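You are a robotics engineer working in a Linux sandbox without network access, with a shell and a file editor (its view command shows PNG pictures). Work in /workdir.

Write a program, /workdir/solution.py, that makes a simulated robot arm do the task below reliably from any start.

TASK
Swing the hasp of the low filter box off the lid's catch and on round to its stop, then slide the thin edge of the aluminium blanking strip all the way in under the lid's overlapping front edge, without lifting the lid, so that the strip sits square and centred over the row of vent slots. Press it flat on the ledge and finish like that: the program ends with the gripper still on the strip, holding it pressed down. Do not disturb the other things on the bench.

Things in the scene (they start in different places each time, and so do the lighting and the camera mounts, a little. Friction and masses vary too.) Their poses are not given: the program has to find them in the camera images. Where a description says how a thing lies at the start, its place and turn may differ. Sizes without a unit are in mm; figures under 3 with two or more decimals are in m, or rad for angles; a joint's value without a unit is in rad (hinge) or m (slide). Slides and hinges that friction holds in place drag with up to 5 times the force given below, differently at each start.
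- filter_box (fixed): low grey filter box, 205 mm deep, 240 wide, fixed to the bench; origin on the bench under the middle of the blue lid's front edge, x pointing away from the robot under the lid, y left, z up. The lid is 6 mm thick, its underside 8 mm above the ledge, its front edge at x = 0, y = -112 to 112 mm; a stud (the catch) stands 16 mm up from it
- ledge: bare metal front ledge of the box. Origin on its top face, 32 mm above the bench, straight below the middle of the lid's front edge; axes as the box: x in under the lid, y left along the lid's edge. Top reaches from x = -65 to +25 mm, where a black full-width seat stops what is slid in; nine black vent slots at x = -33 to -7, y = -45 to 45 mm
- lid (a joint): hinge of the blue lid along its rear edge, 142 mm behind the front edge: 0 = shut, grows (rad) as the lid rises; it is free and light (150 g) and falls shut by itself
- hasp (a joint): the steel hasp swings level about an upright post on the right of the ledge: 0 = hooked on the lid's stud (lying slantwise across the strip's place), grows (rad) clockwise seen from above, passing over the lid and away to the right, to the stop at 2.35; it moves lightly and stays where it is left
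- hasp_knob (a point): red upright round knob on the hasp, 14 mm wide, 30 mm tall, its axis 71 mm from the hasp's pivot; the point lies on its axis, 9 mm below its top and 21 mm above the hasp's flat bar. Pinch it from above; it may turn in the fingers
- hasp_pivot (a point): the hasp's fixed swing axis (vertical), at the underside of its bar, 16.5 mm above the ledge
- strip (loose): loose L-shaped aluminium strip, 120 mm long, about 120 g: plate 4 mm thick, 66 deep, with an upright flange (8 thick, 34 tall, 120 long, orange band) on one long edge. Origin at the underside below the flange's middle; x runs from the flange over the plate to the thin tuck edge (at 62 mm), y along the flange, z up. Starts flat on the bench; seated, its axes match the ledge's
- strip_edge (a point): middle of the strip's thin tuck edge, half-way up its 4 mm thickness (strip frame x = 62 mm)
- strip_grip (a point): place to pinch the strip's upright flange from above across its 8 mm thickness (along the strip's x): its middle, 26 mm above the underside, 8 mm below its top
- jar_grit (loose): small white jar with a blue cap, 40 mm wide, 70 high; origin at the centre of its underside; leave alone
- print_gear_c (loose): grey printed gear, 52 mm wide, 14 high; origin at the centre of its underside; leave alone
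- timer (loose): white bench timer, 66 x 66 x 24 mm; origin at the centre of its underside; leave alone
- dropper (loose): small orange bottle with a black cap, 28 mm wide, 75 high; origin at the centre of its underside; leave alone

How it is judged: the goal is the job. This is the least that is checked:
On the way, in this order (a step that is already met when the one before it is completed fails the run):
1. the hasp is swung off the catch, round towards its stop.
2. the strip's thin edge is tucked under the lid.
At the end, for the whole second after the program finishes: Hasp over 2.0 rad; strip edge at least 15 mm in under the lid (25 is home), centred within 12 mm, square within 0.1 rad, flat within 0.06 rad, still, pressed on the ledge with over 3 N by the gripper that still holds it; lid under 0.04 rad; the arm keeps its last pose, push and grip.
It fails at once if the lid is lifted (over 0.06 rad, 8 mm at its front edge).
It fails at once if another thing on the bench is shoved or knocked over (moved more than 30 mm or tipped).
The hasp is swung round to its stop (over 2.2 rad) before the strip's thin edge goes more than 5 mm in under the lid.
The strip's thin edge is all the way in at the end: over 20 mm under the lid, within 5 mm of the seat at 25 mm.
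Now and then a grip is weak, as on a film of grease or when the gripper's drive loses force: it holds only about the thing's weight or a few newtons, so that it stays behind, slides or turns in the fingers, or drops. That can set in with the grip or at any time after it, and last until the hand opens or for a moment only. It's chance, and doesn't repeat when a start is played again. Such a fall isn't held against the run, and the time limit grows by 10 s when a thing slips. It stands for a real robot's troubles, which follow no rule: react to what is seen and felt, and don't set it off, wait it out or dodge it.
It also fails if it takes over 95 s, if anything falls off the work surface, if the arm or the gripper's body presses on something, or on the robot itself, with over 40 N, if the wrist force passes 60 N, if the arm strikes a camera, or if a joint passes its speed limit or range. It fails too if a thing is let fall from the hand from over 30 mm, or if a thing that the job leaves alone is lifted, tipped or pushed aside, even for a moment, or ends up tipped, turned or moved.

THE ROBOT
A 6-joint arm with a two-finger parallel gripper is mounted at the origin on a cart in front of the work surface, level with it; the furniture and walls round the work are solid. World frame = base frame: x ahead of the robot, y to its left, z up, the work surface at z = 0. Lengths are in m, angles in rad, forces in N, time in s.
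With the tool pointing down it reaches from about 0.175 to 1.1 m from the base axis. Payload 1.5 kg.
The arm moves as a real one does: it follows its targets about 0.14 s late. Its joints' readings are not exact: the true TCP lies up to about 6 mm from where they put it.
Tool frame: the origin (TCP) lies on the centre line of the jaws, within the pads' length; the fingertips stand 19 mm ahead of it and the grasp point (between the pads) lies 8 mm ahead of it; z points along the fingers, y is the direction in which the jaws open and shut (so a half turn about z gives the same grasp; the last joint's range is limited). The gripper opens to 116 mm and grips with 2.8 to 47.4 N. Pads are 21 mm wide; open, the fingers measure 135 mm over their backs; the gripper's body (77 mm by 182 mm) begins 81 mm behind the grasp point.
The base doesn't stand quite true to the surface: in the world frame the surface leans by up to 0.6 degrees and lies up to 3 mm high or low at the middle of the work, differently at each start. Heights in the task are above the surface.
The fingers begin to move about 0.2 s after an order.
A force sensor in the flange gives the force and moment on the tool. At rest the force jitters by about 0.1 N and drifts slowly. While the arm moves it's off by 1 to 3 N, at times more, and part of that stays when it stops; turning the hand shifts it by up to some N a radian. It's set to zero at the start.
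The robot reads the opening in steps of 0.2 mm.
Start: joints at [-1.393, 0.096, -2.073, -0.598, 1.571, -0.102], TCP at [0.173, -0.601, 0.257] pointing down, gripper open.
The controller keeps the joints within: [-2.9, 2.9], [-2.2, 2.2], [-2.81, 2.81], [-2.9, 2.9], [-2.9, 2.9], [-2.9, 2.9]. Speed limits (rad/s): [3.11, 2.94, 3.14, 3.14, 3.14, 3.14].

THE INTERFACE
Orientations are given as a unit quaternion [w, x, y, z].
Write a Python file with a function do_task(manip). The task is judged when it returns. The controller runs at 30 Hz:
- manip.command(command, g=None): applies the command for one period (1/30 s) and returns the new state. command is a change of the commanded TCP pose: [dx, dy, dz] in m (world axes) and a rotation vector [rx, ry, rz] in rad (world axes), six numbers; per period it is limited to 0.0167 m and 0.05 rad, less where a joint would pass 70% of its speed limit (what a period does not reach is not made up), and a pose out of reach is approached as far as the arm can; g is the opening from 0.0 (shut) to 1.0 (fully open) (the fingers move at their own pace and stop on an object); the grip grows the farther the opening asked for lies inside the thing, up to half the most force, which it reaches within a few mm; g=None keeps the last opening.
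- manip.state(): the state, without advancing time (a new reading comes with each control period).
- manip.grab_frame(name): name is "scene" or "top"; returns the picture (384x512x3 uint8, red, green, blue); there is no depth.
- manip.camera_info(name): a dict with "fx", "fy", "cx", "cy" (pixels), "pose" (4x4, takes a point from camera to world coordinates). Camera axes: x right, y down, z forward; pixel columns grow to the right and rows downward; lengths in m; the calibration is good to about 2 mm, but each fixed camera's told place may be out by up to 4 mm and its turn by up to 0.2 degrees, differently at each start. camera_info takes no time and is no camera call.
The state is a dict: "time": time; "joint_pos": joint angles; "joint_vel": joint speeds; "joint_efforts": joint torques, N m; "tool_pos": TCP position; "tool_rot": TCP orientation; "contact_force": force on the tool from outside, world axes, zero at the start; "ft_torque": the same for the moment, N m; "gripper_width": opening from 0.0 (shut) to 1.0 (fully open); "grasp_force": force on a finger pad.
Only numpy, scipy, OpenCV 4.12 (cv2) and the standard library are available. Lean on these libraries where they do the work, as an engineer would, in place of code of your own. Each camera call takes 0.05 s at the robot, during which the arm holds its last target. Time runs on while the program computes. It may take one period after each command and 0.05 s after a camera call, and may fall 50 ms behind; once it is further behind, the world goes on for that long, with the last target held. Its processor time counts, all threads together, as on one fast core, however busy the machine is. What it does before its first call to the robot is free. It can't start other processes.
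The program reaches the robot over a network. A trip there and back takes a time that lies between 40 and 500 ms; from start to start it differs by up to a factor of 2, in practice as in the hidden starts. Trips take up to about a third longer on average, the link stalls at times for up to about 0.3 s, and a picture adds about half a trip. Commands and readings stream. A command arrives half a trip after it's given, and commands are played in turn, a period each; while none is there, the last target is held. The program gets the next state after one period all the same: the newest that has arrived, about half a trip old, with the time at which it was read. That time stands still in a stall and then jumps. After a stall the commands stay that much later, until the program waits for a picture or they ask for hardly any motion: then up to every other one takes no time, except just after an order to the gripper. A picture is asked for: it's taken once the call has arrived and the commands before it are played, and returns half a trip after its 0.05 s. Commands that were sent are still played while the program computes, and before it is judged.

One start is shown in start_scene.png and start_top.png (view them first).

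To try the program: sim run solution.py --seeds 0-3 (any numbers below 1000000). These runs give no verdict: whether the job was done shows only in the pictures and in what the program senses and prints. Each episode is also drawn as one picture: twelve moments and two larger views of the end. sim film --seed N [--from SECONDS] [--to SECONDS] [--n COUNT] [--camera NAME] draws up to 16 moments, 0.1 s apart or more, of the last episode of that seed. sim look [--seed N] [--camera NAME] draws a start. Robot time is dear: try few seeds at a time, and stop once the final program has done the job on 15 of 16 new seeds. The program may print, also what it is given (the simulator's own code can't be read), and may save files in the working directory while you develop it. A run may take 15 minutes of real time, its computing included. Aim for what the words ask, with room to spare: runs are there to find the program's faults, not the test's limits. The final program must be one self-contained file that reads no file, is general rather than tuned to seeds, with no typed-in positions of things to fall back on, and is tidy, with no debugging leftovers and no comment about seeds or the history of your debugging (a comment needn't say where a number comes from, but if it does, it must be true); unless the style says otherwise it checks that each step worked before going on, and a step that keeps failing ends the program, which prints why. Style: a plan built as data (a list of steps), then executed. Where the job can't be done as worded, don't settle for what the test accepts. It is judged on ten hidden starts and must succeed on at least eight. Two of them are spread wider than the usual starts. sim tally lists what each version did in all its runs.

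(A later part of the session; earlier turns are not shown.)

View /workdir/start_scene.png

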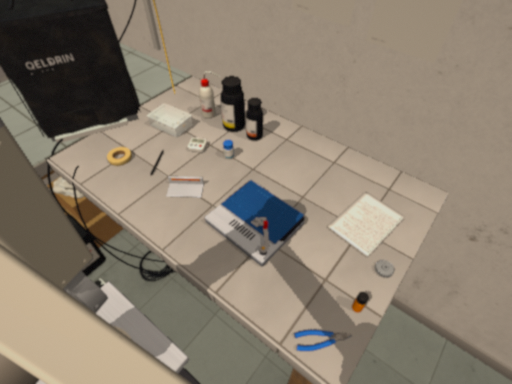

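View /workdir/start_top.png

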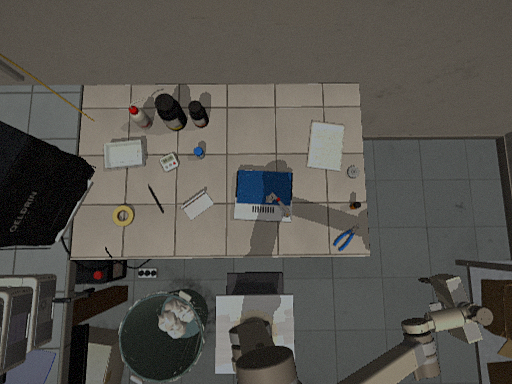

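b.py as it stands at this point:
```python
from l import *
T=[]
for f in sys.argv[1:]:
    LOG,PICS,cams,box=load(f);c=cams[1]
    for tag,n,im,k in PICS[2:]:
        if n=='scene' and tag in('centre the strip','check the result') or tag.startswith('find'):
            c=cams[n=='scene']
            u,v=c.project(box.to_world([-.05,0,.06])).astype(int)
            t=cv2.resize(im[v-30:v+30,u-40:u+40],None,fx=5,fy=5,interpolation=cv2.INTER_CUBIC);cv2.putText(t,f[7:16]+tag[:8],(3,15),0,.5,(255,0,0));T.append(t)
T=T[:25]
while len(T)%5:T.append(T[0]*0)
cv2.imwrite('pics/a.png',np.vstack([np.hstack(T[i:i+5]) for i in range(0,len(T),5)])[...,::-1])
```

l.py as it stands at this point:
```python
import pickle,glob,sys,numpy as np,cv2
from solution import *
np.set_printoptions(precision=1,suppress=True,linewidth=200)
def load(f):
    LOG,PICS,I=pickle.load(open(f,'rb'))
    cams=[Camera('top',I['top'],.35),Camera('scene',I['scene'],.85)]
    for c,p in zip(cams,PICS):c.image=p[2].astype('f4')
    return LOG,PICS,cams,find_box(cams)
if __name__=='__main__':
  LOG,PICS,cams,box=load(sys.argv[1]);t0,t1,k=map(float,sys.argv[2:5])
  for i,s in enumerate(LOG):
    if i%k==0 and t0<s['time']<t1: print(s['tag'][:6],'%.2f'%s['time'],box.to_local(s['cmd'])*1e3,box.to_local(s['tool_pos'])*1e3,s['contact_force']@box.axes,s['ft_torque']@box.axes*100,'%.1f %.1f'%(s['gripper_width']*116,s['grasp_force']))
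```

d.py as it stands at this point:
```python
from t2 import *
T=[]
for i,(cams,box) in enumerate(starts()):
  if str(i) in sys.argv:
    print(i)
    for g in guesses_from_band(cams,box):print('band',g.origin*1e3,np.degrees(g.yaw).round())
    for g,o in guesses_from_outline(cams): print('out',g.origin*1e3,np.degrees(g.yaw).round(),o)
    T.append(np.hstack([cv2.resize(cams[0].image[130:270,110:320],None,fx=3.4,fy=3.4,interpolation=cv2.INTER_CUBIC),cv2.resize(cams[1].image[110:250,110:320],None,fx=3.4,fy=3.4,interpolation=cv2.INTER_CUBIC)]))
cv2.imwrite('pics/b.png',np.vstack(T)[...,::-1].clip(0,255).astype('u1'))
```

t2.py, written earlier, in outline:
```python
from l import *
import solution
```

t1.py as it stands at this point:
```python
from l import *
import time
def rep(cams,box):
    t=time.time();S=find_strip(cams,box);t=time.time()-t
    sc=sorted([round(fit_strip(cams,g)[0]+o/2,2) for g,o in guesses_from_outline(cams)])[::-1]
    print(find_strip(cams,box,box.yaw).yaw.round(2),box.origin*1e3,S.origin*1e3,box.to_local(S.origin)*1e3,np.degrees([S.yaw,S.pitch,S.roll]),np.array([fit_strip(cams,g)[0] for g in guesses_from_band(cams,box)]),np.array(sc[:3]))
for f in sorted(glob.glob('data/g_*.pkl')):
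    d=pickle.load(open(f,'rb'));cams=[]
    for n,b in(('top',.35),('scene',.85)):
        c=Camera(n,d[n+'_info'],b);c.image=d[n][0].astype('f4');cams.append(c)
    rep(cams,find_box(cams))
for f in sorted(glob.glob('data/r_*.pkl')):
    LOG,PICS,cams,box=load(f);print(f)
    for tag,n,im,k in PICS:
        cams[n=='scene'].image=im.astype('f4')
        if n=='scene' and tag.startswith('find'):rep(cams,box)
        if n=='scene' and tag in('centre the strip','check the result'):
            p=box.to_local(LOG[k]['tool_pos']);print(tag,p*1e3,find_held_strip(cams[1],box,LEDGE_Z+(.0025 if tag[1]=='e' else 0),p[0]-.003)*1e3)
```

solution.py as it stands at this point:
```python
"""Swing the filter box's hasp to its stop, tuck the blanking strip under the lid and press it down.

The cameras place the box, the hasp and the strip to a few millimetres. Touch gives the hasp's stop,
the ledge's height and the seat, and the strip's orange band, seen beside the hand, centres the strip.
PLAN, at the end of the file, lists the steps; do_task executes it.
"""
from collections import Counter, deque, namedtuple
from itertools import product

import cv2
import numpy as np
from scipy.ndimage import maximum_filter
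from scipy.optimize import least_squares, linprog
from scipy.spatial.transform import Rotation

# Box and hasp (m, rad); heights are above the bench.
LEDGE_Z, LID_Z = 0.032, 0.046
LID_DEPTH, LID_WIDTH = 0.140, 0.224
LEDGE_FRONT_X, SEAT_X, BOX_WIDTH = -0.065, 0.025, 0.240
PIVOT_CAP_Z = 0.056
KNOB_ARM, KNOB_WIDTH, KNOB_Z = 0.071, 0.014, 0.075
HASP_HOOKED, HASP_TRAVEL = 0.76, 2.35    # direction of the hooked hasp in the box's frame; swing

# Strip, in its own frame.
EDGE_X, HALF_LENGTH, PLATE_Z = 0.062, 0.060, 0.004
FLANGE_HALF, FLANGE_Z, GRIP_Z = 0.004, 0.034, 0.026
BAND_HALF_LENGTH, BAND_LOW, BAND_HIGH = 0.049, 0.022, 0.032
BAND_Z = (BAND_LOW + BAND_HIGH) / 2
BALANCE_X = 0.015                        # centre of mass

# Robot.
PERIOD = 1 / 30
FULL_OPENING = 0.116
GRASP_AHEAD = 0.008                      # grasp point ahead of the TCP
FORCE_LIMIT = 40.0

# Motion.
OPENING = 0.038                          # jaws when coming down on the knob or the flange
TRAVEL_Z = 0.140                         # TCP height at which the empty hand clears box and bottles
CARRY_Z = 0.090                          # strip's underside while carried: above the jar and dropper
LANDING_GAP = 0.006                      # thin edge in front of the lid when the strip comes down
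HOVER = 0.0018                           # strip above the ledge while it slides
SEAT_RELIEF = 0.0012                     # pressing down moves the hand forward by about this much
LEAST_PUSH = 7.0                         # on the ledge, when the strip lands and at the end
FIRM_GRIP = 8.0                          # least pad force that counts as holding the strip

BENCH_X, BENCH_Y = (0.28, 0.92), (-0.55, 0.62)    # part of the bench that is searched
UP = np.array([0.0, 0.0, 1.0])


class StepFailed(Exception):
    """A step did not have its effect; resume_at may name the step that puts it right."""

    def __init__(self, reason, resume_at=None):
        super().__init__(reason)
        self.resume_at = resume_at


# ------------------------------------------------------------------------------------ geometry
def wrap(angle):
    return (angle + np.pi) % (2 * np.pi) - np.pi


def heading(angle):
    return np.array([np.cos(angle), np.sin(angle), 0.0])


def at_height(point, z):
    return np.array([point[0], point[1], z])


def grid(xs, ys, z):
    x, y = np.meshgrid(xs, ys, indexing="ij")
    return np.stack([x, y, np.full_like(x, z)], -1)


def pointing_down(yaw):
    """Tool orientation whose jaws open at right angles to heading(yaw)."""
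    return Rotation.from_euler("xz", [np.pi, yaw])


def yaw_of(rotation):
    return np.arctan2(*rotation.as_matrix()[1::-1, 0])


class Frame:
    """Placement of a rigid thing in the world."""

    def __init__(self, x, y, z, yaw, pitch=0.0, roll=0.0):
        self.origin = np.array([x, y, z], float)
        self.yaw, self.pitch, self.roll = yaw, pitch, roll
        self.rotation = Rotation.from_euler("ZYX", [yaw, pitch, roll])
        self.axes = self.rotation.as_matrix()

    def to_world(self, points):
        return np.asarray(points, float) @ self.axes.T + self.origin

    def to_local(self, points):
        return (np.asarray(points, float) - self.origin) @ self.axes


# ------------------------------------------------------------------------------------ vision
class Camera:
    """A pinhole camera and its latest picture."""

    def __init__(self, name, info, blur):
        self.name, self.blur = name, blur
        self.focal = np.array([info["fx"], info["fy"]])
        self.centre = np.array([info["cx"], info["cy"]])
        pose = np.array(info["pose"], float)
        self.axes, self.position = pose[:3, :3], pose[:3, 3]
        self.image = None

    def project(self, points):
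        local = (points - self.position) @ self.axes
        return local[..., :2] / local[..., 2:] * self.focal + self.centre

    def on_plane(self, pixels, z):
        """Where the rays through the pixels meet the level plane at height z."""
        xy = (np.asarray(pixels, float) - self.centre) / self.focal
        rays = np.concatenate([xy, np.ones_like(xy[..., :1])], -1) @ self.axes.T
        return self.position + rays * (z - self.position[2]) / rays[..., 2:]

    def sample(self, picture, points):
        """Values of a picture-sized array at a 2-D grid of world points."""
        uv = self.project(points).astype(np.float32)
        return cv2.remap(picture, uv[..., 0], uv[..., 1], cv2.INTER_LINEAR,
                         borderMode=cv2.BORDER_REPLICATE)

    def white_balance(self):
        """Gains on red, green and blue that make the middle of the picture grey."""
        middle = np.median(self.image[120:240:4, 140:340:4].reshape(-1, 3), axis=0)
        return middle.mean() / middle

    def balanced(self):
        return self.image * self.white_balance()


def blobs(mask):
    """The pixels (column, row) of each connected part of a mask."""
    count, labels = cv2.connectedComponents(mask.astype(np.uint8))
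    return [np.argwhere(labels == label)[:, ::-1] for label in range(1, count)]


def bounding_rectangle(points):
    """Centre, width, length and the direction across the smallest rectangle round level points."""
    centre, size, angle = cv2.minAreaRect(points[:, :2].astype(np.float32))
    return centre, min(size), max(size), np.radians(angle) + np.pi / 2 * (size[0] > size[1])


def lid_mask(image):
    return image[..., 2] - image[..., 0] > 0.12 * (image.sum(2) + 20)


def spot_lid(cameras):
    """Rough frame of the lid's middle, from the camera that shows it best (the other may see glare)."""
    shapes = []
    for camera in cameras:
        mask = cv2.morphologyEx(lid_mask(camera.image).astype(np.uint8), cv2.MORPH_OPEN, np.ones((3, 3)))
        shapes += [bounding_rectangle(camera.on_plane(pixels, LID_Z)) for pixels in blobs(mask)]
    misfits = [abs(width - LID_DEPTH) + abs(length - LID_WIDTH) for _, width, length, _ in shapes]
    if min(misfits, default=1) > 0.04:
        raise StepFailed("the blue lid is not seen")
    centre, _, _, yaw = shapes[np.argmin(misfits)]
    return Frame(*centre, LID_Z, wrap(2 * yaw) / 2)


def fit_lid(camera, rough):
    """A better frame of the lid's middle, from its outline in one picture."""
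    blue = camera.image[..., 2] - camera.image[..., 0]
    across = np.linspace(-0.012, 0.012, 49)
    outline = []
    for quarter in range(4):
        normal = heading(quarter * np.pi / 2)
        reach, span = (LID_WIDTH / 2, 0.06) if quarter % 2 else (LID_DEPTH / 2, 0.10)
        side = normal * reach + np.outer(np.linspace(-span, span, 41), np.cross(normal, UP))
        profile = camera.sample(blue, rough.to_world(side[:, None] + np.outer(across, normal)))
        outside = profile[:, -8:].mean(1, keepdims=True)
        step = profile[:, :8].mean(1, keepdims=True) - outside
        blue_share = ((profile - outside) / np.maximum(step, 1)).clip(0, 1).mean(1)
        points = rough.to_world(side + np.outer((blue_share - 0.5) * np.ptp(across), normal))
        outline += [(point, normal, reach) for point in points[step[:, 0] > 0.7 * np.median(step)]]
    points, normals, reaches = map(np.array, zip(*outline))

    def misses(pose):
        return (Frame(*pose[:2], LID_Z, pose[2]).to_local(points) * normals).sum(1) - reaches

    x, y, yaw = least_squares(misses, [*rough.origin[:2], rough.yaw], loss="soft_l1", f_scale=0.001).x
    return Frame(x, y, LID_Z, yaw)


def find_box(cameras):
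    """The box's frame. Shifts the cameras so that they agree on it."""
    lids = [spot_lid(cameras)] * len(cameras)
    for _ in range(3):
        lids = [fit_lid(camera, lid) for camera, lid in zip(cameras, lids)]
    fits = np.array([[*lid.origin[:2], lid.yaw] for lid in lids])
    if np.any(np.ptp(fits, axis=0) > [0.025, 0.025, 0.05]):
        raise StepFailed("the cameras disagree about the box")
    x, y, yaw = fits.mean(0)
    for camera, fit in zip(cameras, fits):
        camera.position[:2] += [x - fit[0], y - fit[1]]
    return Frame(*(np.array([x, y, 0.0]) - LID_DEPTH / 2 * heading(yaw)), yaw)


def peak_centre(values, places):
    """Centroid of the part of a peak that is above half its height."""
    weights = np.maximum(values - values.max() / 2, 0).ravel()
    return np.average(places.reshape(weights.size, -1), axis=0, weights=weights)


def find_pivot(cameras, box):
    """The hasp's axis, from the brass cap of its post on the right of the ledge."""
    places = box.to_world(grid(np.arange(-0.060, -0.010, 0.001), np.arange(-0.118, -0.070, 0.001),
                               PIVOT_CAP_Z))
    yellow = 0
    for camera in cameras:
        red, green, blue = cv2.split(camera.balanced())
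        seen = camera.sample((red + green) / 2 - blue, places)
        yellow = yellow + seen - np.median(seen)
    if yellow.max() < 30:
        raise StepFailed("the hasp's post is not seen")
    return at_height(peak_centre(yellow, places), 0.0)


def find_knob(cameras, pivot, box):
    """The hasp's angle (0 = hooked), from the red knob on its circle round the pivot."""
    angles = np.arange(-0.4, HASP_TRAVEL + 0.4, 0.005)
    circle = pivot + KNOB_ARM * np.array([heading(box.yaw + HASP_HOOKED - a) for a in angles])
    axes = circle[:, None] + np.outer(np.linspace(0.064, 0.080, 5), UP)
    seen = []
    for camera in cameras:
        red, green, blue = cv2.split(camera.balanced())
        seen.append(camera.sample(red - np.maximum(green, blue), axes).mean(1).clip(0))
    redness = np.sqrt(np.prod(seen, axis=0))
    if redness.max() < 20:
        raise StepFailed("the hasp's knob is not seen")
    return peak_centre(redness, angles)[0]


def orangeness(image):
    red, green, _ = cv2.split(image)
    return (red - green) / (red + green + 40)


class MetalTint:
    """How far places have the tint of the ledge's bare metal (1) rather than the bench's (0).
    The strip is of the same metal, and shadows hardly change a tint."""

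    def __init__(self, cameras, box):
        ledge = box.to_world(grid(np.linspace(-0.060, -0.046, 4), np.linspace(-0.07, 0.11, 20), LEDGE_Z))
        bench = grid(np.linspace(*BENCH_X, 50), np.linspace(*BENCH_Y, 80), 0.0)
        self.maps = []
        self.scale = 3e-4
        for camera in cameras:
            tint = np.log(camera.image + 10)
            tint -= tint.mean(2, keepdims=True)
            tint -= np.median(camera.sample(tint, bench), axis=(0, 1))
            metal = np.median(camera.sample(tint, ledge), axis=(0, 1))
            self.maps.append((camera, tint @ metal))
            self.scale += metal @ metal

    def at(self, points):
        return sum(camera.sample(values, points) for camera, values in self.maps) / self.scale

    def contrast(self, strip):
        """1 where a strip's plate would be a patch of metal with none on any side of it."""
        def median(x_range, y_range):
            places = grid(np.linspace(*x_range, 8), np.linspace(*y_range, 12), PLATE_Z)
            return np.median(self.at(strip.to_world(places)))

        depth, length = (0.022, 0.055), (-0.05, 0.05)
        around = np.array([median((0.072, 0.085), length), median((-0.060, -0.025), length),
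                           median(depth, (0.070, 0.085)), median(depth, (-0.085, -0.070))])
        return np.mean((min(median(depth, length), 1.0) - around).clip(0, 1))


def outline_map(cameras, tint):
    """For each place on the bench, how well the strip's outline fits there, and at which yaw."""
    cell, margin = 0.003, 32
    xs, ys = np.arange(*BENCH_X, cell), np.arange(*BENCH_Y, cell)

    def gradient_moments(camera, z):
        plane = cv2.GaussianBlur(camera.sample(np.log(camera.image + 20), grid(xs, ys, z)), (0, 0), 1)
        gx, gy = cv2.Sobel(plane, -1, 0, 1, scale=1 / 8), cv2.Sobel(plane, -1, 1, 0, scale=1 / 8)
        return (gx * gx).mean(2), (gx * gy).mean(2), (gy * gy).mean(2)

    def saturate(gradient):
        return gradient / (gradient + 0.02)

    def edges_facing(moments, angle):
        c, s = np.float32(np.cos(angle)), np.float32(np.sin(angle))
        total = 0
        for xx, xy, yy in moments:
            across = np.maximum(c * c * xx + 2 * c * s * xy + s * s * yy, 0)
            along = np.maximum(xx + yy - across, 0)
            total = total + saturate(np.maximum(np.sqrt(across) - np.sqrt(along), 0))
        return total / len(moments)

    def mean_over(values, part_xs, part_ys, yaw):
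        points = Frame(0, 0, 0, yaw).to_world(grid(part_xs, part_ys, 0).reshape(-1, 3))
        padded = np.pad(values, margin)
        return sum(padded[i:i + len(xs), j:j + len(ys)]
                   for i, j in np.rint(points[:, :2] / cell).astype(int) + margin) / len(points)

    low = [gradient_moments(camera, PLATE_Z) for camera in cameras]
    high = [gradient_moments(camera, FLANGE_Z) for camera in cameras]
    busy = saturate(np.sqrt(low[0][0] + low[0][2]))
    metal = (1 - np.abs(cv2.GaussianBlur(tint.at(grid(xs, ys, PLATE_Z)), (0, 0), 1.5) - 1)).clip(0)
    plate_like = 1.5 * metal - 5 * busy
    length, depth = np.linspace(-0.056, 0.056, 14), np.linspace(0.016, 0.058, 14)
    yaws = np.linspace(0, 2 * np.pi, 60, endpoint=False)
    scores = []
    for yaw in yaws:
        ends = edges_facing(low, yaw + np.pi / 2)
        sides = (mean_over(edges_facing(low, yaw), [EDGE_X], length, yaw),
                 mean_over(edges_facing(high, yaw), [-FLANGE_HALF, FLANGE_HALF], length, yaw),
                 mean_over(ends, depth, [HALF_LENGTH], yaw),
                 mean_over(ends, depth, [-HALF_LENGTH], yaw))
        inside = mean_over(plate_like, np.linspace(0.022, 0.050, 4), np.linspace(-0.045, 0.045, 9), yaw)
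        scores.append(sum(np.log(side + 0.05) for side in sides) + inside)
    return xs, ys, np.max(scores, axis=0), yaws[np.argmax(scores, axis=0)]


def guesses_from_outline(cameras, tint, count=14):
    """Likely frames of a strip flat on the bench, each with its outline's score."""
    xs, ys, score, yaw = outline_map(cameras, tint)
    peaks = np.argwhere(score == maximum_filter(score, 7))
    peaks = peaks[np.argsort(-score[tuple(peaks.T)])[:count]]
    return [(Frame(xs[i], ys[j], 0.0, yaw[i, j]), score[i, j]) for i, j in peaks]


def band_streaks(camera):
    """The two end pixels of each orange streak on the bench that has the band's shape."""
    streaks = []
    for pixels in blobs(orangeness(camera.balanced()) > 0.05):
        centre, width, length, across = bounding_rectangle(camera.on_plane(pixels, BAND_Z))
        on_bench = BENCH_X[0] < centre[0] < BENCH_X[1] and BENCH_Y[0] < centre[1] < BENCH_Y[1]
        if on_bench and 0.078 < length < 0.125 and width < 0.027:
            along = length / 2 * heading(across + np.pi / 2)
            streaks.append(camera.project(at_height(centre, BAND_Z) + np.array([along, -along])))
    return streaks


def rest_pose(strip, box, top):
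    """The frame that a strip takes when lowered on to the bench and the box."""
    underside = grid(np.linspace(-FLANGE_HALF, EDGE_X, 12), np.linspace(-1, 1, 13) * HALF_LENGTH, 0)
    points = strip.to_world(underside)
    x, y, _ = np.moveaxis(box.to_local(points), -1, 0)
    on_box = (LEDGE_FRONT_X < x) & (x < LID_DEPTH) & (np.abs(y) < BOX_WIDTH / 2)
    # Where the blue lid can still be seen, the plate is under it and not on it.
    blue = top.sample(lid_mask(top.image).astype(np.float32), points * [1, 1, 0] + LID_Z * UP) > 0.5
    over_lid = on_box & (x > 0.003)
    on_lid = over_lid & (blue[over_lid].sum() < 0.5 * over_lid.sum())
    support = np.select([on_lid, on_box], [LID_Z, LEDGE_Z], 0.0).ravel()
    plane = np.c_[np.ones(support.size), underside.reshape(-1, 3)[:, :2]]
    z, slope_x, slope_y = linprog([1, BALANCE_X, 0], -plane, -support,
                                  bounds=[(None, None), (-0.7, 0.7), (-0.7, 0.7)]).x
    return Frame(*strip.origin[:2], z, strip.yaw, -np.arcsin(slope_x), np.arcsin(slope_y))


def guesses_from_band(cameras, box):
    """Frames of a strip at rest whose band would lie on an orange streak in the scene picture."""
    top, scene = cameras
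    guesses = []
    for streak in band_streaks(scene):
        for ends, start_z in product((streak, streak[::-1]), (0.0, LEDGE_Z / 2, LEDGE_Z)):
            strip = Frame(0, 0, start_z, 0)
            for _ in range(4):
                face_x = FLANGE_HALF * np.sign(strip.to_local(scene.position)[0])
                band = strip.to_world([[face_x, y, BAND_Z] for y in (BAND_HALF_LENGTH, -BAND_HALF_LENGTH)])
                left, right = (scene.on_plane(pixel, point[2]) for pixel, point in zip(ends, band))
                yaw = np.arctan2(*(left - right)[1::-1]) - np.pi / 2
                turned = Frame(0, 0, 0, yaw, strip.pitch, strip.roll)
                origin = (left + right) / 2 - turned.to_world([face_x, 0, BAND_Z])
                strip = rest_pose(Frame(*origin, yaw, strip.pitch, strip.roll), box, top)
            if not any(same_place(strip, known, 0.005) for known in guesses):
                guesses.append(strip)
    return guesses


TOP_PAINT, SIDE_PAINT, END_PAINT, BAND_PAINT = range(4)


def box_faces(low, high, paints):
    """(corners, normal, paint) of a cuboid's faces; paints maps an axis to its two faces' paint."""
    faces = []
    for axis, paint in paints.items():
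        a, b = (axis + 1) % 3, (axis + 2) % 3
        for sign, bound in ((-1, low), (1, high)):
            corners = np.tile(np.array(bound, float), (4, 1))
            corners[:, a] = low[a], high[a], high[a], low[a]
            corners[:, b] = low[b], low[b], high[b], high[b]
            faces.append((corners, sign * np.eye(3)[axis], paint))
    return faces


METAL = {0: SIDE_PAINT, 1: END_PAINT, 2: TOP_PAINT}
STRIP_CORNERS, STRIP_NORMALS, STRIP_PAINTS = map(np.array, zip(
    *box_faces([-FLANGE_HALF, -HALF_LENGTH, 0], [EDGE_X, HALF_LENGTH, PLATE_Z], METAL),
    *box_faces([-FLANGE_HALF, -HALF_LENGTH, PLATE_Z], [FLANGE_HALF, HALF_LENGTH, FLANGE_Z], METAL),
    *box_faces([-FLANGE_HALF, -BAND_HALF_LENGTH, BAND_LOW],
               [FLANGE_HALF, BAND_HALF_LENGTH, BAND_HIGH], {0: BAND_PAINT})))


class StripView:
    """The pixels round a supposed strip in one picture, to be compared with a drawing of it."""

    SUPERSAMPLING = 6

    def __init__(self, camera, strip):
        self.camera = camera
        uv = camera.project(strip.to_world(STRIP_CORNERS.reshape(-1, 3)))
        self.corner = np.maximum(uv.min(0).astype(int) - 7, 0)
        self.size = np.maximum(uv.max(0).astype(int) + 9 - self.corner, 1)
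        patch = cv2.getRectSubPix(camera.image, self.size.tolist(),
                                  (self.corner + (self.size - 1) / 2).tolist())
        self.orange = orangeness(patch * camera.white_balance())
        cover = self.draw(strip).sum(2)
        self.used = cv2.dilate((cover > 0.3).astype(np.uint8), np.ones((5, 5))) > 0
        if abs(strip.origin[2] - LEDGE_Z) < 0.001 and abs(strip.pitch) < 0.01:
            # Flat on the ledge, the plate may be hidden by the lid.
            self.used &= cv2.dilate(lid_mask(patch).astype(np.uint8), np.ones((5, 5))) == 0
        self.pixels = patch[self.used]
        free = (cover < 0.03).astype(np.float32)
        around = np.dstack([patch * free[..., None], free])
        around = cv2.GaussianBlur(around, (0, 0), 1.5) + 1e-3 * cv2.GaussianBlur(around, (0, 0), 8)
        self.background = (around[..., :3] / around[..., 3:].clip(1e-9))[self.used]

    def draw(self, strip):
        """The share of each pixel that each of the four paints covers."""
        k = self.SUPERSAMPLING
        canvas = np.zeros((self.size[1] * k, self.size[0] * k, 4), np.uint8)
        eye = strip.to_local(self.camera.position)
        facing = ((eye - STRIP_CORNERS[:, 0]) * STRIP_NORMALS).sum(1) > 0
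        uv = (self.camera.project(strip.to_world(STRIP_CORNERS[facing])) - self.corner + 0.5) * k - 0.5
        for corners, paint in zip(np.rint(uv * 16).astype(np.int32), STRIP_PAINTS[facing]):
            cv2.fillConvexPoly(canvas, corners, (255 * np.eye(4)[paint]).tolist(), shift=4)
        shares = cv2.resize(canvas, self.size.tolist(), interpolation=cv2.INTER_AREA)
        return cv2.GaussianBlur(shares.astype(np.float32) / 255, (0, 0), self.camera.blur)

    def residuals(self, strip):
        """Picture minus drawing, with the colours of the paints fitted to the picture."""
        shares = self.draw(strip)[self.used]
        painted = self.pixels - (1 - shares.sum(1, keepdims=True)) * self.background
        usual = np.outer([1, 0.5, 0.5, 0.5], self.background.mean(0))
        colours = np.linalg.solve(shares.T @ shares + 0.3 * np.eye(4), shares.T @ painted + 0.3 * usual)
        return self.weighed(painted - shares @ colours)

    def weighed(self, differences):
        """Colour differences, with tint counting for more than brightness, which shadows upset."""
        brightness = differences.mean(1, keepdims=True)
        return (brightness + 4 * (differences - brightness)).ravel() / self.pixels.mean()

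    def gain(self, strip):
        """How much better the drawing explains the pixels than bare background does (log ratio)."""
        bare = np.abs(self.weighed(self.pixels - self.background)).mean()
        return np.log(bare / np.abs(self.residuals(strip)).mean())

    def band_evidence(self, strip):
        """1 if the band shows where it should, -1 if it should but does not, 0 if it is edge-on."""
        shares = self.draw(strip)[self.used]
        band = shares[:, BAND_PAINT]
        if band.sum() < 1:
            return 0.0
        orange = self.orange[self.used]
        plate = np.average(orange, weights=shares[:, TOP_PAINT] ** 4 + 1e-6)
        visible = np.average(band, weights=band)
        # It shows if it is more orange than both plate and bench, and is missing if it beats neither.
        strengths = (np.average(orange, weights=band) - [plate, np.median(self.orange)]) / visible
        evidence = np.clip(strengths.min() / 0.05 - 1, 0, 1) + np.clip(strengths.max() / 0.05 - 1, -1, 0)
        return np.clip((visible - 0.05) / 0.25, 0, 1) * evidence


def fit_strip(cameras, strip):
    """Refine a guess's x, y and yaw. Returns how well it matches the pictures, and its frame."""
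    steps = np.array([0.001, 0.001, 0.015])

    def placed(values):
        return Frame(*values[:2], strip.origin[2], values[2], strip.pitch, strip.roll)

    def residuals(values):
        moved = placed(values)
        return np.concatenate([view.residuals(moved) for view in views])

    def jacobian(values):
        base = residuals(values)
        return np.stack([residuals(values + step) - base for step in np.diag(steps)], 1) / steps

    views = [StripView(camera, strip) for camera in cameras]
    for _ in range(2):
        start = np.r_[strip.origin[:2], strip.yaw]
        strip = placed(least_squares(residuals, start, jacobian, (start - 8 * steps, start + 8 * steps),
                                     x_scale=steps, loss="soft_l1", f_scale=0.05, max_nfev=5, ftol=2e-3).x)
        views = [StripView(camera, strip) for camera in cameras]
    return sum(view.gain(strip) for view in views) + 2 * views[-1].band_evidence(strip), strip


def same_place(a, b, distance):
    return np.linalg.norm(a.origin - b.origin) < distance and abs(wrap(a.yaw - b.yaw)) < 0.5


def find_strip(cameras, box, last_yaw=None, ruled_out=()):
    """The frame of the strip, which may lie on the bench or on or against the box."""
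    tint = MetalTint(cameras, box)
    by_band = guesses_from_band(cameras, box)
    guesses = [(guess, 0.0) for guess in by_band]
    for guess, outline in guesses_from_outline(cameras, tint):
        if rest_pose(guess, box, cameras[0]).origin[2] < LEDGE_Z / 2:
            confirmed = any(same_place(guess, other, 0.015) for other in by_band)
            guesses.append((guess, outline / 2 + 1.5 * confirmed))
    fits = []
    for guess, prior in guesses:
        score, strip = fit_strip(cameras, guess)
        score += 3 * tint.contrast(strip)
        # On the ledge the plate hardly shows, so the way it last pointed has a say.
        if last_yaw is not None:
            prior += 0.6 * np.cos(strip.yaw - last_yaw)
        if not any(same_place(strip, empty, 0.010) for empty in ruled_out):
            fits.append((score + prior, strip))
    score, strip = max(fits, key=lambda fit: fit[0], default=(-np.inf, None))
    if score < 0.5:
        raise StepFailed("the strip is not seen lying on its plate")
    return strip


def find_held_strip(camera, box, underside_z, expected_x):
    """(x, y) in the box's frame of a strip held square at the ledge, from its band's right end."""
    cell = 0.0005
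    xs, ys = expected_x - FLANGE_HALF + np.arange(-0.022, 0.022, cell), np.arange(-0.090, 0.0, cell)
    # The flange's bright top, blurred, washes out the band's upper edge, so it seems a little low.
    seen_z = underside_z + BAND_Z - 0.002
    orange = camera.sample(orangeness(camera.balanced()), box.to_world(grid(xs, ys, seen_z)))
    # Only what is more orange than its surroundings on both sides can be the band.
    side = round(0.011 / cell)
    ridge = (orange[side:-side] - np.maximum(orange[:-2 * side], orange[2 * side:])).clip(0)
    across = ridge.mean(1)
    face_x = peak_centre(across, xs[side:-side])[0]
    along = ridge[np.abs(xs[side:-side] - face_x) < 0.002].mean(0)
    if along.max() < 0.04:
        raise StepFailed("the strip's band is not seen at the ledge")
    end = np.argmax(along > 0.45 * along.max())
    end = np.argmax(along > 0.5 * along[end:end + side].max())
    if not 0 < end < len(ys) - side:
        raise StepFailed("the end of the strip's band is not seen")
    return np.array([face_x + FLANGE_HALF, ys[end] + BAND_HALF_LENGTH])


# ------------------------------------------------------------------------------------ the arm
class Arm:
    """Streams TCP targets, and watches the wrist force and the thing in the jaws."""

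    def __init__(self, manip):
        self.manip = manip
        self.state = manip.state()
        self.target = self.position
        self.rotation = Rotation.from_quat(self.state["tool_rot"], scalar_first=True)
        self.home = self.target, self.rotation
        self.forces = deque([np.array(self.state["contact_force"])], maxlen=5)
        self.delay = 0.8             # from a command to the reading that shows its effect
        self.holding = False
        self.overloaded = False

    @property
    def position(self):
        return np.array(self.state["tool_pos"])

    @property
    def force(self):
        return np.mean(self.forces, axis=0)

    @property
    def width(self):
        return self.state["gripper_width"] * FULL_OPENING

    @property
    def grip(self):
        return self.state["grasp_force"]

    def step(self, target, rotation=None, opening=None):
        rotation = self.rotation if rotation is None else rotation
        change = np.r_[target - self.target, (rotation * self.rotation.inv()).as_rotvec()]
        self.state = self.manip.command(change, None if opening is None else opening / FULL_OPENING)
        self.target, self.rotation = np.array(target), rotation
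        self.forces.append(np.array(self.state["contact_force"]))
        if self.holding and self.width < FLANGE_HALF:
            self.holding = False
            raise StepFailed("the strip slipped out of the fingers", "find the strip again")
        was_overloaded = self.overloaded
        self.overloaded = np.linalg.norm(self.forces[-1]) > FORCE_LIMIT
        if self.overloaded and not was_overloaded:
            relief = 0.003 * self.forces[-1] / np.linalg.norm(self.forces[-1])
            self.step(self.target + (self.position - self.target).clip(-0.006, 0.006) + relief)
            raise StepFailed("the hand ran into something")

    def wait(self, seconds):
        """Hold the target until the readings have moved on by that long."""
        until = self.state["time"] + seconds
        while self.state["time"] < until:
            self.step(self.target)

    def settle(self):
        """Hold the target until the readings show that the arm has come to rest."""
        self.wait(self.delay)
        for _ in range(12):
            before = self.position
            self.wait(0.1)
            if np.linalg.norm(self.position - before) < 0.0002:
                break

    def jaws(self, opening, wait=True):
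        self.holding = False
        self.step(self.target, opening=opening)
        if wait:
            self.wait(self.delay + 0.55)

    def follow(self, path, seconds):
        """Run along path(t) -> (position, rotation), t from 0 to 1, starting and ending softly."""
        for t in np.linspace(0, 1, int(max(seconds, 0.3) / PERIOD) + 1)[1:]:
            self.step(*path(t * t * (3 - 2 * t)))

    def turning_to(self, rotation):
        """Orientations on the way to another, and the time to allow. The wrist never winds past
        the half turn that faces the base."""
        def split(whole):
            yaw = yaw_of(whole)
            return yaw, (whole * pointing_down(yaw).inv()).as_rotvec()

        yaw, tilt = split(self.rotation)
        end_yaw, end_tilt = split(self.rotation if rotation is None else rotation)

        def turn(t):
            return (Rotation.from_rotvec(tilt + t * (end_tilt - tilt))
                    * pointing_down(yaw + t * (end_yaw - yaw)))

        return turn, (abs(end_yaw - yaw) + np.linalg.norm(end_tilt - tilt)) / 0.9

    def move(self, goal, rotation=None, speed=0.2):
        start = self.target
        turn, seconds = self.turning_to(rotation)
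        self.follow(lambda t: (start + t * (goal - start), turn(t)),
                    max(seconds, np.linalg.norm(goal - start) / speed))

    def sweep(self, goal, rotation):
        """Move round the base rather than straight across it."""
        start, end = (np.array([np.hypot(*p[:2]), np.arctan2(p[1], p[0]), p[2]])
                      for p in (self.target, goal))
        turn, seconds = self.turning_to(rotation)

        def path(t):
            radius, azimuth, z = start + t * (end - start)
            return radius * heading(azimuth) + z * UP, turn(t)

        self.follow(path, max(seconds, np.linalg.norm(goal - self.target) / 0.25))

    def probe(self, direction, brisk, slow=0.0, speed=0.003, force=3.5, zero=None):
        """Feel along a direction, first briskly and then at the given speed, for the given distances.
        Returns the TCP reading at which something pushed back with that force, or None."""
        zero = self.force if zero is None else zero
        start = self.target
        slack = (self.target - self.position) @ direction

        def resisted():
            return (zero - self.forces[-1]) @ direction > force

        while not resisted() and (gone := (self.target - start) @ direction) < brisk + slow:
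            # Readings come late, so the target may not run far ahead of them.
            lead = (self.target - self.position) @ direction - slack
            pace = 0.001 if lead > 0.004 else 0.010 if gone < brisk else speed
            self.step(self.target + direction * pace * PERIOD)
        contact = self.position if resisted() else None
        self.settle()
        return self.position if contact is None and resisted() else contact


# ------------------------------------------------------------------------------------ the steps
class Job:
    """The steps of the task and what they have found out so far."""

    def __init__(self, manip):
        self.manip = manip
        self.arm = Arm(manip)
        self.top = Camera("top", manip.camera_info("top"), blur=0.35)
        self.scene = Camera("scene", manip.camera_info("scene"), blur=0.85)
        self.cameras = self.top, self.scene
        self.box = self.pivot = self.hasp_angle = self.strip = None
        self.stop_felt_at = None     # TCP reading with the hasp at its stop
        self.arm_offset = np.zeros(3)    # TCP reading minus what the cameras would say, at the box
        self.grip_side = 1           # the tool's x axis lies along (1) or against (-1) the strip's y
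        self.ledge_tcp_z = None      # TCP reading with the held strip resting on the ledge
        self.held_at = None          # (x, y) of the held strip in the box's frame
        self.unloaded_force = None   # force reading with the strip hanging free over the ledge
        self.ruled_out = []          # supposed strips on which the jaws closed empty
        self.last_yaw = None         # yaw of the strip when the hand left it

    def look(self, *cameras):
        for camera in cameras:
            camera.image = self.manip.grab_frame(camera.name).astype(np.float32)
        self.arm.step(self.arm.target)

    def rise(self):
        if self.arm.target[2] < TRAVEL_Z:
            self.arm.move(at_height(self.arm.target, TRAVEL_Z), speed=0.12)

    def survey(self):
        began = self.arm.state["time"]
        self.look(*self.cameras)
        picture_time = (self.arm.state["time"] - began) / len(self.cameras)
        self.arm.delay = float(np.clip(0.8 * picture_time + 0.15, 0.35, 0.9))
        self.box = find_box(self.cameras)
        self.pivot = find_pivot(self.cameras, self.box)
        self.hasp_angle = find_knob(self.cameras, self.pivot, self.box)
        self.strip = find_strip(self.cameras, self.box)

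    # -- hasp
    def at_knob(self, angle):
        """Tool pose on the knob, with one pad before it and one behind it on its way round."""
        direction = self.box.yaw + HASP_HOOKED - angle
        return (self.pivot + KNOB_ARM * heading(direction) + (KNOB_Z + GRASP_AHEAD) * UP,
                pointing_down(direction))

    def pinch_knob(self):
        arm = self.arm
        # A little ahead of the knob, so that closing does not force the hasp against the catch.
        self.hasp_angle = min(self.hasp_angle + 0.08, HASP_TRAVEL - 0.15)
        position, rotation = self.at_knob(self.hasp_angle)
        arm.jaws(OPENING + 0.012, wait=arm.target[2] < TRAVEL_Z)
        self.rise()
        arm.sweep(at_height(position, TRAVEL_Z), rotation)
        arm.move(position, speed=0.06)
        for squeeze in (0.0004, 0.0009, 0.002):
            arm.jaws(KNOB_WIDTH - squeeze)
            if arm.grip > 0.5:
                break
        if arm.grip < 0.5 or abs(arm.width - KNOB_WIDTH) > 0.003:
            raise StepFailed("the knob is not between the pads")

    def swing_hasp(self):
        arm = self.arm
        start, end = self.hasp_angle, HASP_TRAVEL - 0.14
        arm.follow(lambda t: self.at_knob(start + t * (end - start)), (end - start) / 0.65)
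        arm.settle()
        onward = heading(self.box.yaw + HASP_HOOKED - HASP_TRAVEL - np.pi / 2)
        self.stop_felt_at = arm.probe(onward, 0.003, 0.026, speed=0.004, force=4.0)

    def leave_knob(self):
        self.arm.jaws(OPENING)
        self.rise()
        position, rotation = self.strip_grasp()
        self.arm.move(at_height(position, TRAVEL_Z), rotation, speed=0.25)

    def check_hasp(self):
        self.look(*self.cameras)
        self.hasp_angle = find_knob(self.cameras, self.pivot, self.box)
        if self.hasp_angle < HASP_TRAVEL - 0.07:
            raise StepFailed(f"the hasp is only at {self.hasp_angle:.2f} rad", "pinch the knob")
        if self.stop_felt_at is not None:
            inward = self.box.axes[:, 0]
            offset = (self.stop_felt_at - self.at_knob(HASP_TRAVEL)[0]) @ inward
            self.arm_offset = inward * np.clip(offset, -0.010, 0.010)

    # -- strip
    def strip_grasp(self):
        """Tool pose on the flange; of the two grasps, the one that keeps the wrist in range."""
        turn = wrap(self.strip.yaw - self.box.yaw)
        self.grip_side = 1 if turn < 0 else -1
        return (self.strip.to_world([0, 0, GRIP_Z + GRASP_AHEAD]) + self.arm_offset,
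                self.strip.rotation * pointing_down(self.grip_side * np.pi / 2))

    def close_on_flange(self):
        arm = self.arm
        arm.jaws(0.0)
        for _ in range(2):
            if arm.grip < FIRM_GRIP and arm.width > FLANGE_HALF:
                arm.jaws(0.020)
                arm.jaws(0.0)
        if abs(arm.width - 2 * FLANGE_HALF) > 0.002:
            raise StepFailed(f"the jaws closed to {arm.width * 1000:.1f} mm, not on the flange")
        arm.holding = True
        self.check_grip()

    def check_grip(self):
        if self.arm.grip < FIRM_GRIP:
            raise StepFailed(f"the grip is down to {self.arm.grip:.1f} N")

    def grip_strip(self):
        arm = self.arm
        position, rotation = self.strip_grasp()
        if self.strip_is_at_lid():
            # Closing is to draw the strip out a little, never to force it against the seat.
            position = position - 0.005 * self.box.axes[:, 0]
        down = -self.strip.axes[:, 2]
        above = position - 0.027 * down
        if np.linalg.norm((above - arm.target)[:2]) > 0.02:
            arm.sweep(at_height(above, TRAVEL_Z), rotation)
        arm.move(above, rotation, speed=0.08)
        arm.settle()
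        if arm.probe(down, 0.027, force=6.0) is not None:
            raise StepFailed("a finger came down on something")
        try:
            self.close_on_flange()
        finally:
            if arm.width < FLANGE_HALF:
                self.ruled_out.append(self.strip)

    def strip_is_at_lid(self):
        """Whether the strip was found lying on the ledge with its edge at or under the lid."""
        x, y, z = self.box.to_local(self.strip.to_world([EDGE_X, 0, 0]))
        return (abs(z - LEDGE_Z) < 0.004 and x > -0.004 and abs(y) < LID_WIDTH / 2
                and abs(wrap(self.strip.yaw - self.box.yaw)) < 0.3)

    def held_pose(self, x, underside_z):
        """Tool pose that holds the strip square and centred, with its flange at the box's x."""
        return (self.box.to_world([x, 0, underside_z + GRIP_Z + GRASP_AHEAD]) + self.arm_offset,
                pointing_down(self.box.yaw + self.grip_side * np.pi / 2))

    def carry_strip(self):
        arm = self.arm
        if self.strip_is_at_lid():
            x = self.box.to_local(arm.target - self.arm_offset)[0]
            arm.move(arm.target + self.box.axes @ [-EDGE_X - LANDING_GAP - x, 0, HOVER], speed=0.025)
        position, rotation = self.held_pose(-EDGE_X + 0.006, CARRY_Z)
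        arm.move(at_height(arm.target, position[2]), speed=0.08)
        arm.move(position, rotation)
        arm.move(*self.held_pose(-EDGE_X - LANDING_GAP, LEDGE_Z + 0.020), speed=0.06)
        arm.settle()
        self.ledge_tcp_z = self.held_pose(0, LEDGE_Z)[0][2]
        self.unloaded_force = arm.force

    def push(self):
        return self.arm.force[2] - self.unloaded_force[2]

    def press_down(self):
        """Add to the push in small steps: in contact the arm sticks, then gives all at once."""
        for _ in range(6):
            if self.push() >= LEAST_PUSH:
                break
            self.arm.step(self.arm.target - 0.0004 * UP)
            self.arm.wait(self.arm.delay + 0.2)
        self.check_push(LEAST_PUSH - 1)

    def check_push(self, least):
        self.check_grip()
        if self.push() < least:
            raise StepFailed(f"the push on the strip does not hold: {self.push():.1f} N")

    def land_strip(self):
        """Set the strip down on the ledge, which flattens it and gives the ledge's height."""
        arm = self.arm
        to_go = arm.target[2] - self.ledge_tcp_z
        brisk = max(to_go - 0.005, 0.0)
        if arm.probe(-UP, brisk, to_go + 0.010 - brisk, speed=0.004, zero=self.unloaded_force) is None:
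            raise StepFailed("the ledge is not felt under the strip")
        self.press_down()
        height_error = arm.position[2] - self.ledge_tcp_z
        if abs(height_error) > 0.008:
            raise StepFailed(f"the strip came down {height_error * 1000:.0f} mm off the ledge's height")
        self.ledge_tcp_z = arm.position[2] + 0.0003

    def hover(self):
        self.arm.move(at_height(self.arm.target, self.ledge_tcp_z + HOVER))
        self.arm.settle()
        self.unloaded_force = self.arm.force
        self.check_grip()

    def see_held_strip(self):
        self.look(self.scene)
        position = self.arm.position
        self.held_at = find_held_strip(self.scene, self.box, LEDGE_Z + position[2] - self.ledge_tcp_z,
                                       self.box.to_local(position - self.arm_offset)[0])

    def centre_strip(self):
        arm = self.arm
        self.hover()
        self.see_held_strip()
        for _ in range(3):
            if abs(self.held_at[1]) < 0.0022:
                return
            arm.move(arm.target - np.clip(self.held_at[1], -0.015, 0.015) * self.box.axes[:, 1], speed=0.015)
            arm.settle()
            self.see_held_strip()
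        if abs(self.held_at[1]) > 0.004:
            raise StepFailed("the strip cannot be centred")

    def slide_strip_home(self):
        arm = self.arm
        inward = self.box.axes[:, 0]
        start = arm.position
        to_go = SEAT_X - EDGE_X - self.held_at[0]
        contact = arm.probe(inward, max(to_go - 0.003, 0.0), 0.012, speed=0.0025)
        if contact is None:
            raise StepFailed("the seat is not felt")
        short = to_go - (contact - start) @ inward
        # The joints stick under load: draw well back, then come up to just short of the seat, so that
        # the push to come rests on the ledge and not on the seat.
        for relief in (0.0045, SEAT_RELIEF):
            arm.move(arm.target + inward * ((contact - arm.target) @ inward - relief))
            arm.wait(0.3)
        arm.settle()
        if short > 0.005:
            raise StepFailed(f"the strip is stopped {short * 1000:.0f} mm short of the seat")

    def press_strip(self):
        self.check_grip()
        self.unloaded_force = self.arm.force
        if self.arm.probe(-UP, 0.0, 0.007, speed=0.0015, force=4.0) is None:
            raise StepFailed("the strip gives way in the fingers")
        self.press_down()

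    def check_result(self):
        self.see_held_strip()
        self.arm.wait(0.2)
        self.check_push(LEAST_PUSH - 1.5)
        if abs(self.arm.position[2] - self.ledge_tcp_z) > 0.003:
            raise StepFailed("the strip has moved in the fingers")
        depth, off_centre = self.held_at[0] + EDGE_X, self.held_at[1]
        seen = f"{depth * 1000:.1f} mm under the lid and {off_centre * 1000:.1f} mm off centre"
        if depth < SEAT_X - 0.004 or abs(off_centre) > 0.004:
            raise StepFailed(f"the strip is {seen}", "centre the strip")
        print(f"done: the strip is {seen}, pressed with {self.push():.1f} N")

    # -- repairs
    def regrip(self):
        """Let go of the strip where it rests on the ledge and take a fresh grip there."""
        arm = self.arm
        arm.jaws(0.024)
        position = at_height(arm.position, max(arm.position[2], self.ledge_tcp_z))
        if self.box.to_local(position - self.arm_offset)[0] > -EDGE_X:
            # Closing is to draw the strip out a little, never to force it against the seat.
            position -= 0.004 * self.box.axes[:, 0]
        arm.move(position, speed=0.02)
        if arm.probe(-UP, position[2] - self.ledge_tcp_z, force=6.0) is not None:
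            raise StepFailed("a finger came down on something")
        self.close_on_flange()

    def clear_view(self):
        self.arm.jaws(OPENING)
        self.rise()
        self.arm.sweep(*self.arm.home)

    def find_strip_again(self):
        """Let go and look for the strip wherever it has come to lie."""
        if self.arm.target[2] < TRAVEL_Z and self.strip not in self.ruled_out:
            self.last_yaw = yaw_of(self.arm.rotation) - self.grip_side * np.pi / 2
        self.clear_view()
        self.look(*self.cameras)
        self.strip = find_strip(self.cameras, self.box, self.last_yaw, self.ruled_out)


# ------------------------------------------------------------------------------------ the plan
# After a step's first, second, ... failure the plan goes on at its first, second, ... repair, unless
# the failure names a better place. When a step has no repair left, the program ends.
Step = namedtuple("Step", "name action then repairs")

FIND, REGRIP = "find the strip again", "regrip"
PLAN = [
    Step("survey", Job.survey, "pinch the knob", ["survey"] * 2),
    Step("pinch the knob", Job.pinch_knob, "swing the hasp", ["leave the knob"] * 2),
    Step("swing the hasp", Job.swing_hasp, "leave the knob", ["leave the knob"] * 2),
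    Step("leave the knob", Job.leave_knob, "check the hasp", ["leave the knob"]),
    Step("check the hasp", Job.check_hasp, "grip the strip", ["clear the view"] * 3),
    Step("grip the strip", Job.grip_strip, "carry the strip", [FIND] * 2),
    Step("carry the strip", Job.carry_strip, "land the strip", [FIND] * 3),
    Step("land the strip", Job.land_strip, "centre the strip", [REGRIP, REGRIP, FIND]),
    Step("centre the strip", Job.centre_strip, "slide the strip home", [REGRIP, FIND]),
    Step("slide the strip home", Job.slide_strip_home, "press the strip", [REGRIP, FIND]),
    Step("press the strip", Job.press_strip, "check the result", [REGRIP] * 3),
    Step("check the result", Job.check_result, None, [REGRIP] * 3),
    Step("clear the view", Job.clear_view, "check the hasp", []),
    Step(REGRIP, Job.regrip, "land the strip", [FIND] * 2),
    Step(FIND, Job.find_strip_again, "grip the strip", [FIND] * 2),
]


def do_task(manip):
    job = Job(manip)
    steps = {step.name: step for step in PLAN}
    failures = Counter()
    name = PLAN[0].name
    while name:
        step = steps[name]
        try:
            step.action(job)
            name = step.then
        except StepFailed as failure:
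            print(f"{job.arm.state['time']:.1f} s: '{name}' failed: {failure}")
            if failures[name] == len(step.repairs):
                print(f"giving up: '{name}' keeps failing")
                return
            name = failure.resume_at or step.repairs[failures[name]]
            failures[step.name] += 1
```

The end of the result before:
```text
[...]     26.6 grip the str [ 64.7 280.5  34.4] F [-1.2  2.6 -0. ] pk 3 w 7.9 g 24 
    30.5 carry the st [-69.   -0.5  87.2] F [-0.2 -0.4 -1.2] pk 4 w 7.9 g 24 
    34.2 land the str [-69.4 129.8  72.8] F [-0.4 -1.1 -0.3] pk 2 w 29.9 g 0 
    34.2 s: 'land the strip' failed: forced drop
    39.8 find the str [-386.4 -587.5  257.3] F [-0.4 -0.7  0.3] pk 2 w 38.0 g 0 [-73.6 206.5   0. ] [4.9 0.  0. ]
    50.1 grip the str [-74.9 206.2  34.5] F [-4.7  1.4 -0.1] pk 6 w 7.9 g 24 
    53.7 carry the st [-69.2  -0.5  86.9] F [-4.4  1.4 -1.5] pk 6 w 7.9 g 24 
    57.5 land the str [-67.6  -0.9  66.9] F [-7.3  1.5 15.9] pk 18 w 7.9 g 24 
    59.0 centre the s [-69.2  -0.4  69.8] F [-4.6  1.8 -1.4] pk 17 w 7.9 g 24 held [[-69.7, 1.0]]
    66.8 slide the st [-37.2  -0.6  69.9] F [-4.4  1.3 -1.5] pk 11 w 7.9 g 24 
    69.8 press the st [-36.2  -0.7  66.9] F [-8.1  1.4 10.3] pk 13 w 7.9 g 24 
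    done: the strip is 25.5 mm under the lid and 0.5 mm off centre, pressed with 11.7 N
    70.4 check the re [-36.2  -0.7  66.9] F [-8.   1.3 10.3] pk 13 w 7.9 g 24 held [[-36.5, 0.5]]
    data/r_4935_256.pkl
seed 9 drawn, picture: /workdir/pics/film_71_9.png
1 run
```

```bash
cd /workdir; python3 b.py data/r_4923_-1681.pkl; cat > d.py <<'E'
from l import *
LOG,PICS,cams,box=load(sys.argv[1])
for p in PICS:
    cams[p[1]=='scene'].image=p[2].astype('f4')
    if p[0].startswith('find') and p[1]=='scene':break
c=cams[1]
for px in blobs(orangeness(c.balanced())>.05):
    ce,w,l,a=bounding_rectangle(c.on_plane(px,BAND_Z))
    if l>.025 and .3<ce[0]<.8 and abs(ce[1])<.4:print(ce,w,l)
for g in guesses_from_band(cams,box):print(box.to_local(g.origin)*1e3,np.degrees([g.yaw,g.pitch,g.roll]),fit_strip(cams,g)[0])
try:S=find_strip(cams,box,box.yaw);print(box.to_local(S.origin)*1e3,np.degrees([S.yaw,S.pitch,S.roll]))
except StepFailed as e:print(e)
E
python3 d.py data/r_4923_-1681.pkl
```

View /workdir/pics/a.png

```text
(0.48471400141716003, -0.33445578813552856) 0.01618538238108158 0.02912643738090992
the strip is not seen lying on its plate
```

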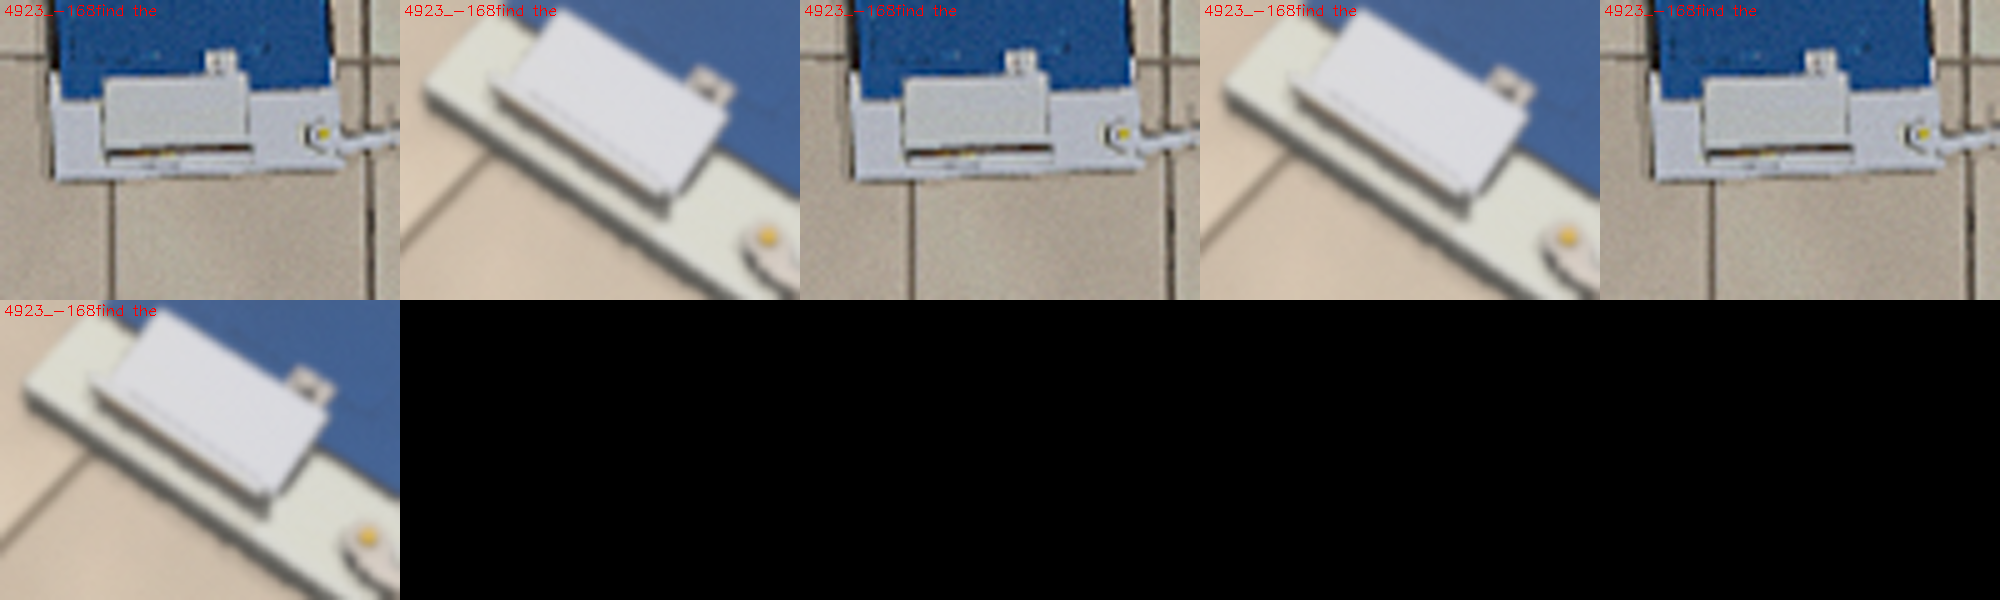

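```bash
cd /workdir; cat > e9.py <<'E'
exec(open('ed.py').read())
rep('''def outline_map(cameras, tint):
    """For each place on the bench, how well the strip's outline fits there, and at which yaw."""''','''def outline_map(cameras, tint, height):
    """For each place, how well the outline of a level strip at that height fits, and at which yaw."""''')
rep("grid(xs, ys, z)), (0, 0), 1)","grid(xs, ys, height + z)), (0, 0), 1)")
rep("tint.at(grid(xs, ys, PLATE_Z))","tint.at(grid(xs, ys, height + PLATE_Z))")
rep('''def guesses_from_outline(cameras, tint, count=14):
    """Likely frames of a strip flat on the bench, each with its outline's score."""
    xs, ys, score, yaw = outline_map(cameras, tint)''','''def guesses_from_outline(cameras, tint, height, count=14):
    """Likely frames of a level strip at that height, each with its outline's score."""
    xs, ys, score, yaw = outline_map(cameras, tint, height)''')
rep("Frame(xs[i], ys[j], 0.0, yaw[i, j])","Frame(xs[i], ys[j], height, yaw[i, j])")
between("    tint = MetalTint(cameras, box)\n","def find_held_strip",'''    tint = MetalTint(cameras, box)
    fits = []

    def weigh(guess, prior):
        score, strip = fit_strip(cameras, guess)
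        score += prior + 3 * tint.contrast(strip)
        if last_yaw is not None:
            # On the ledge the plate hardly shows, so the way it last pointed has a say.
            score += 0.6 * np.cos(strip.yaw - last_yaw)
        if not any(same_place(strip, empty, 0.010) for empty in ruled_out):
            fits.append((score, strip))

    by_band = guesses_from_band(cameras, box)
    for guess in by_band:
        weigh(guess, 0.0)
    for height in (0.0, LEDGE_Z + 0.010):
        for guess, outline in guesses_from_outline(cameras, tint, height):
            guess = rest_pose(guess, box, cameras[0])
            if abs(guess.origin[2] - height) < 0.016:
                weigh(guess, outline / 2 + 1.5 * any(same_place(guess, other, 0.015) for other in by_band))
        score, strip = max(fits, key=lambda fit: fit[0], default=(-np.inf, None))
        if score > 2.5 or last_yaw is None:
            break
    if score < 1.0:
        raise StepFailed("the strip is not seen lying on its plate")
    return strip


''')
open('solution.py','w').write(s)
E
python3 e9.py; python3 d.py data/r_4923_-1681.pkl
cat > t5.py <<'E'
from t2 import *
import inspect
exec(inspect.getsource(find_held_strip).replace("    if along.max() <","    print('max %.3f'%along.max(),end=' ')\n    if along.max() <"))
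def vis(cams,box):
    d=box.to_local(cams[1].position)-[-.07,-.04,.06];return -d[0]/np.linalg.norm(d)
for f in sorted(glob.glob('data/r_*.pkl')):
    LOG,PICS,cams,box=load(f);print('\n',f,'%.2f'%vis(cams,box),end=' ')
    for tag,n,im,k in PICS:
        cams[n=='scene'].image=im.astype('f4')
        if n=='scene' and tag in('centre the strip','check the result'):
            p=box.to_local(LOG[k]['tool_pos']);find_held_strip(cams[1],box,LEDGE_Z+(.0025 if tag[1]=='e' else 0),p[0]-.003)
print()
R=[(round(vis(c,b),2),i,b.origin[:2].round(3).tolist(),round(b.yaw,2)) for i,(c,b) in enumerate(starts())]
print(*sorted(R)[:6],sep='\n');print(np.array([r[2]+[r[3]] for r in R]).min(0)*1e3,np.array([r[2]+[r[3]] for r in R]).max(0)*1e3)
E
python3 t5.py
```

```text
(0.48471400141716003, -0.33445578813552856) 0.01618538238108158 0.02912643738090992
[-44.   18.6  33. ] [  3.2 -15.   -0. ]

 data/r_4630_-757.pkl 0.35 max 0.114 max 0.121 max 0.131 
 data/r_4704_-1348.pkl 0.30 max 0.085 max 0.101 max 0.095 
 data/r_4744_34.pkl 0.23 max 0.069 max 0.073 max 0.073 max 0.079 
 data/r_4923_-1681.pkl 0.39 
 data/r_4935_256.pkl 0.39 max 0.119 max 0.123 
 data/r_5188_-949.pkl 0.40 max 0.146 max 0.153 
 data/r_5213_-566.pkl 0.31 max 0.093 max 0.096 
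 data/r_5276_631.pkl 0.26 max 0.076 max 0.070 
 data/r_5333_443.pkl 0.29 max 0.087 max 0.089 max 0.077 max 0.051 
 data/r_5350_-788.pkl 0.36 max 0.091 max 0.095 
 data/r_5435_567.pkl 0.30 max 0.075 max 0.080 max 0.077 max 0.085 max 0.085 max 0.076 max 0.069 
 data/r_5450_637.pkl 0.33 max 0.095 max 0.121 
 data/r_5555_-307.pkl 0.32 max 0.131 max 0.106 max 0.141 
(np.float64(0.26), 2, [0.528, 0.063], np.float64(-0.17))
(np.float64(0.26), 17, [0.507, -0.026], np.float64(-0.18))
(np.float64(0.26), 27, [0.517, 0.016], np.float64(-0.19))
(np.float64(0.26), 53, [0.503, -0.008], np.float64(-0.17))
(np.float64(0.27), 32, [0.472, -0.047], np.float64(-0.12))
(np.float64(0.28), 39, [0.485, 0.021], np.float64(-0.13))
[ 442. -197. -200.] [599.  70. 200.]
```

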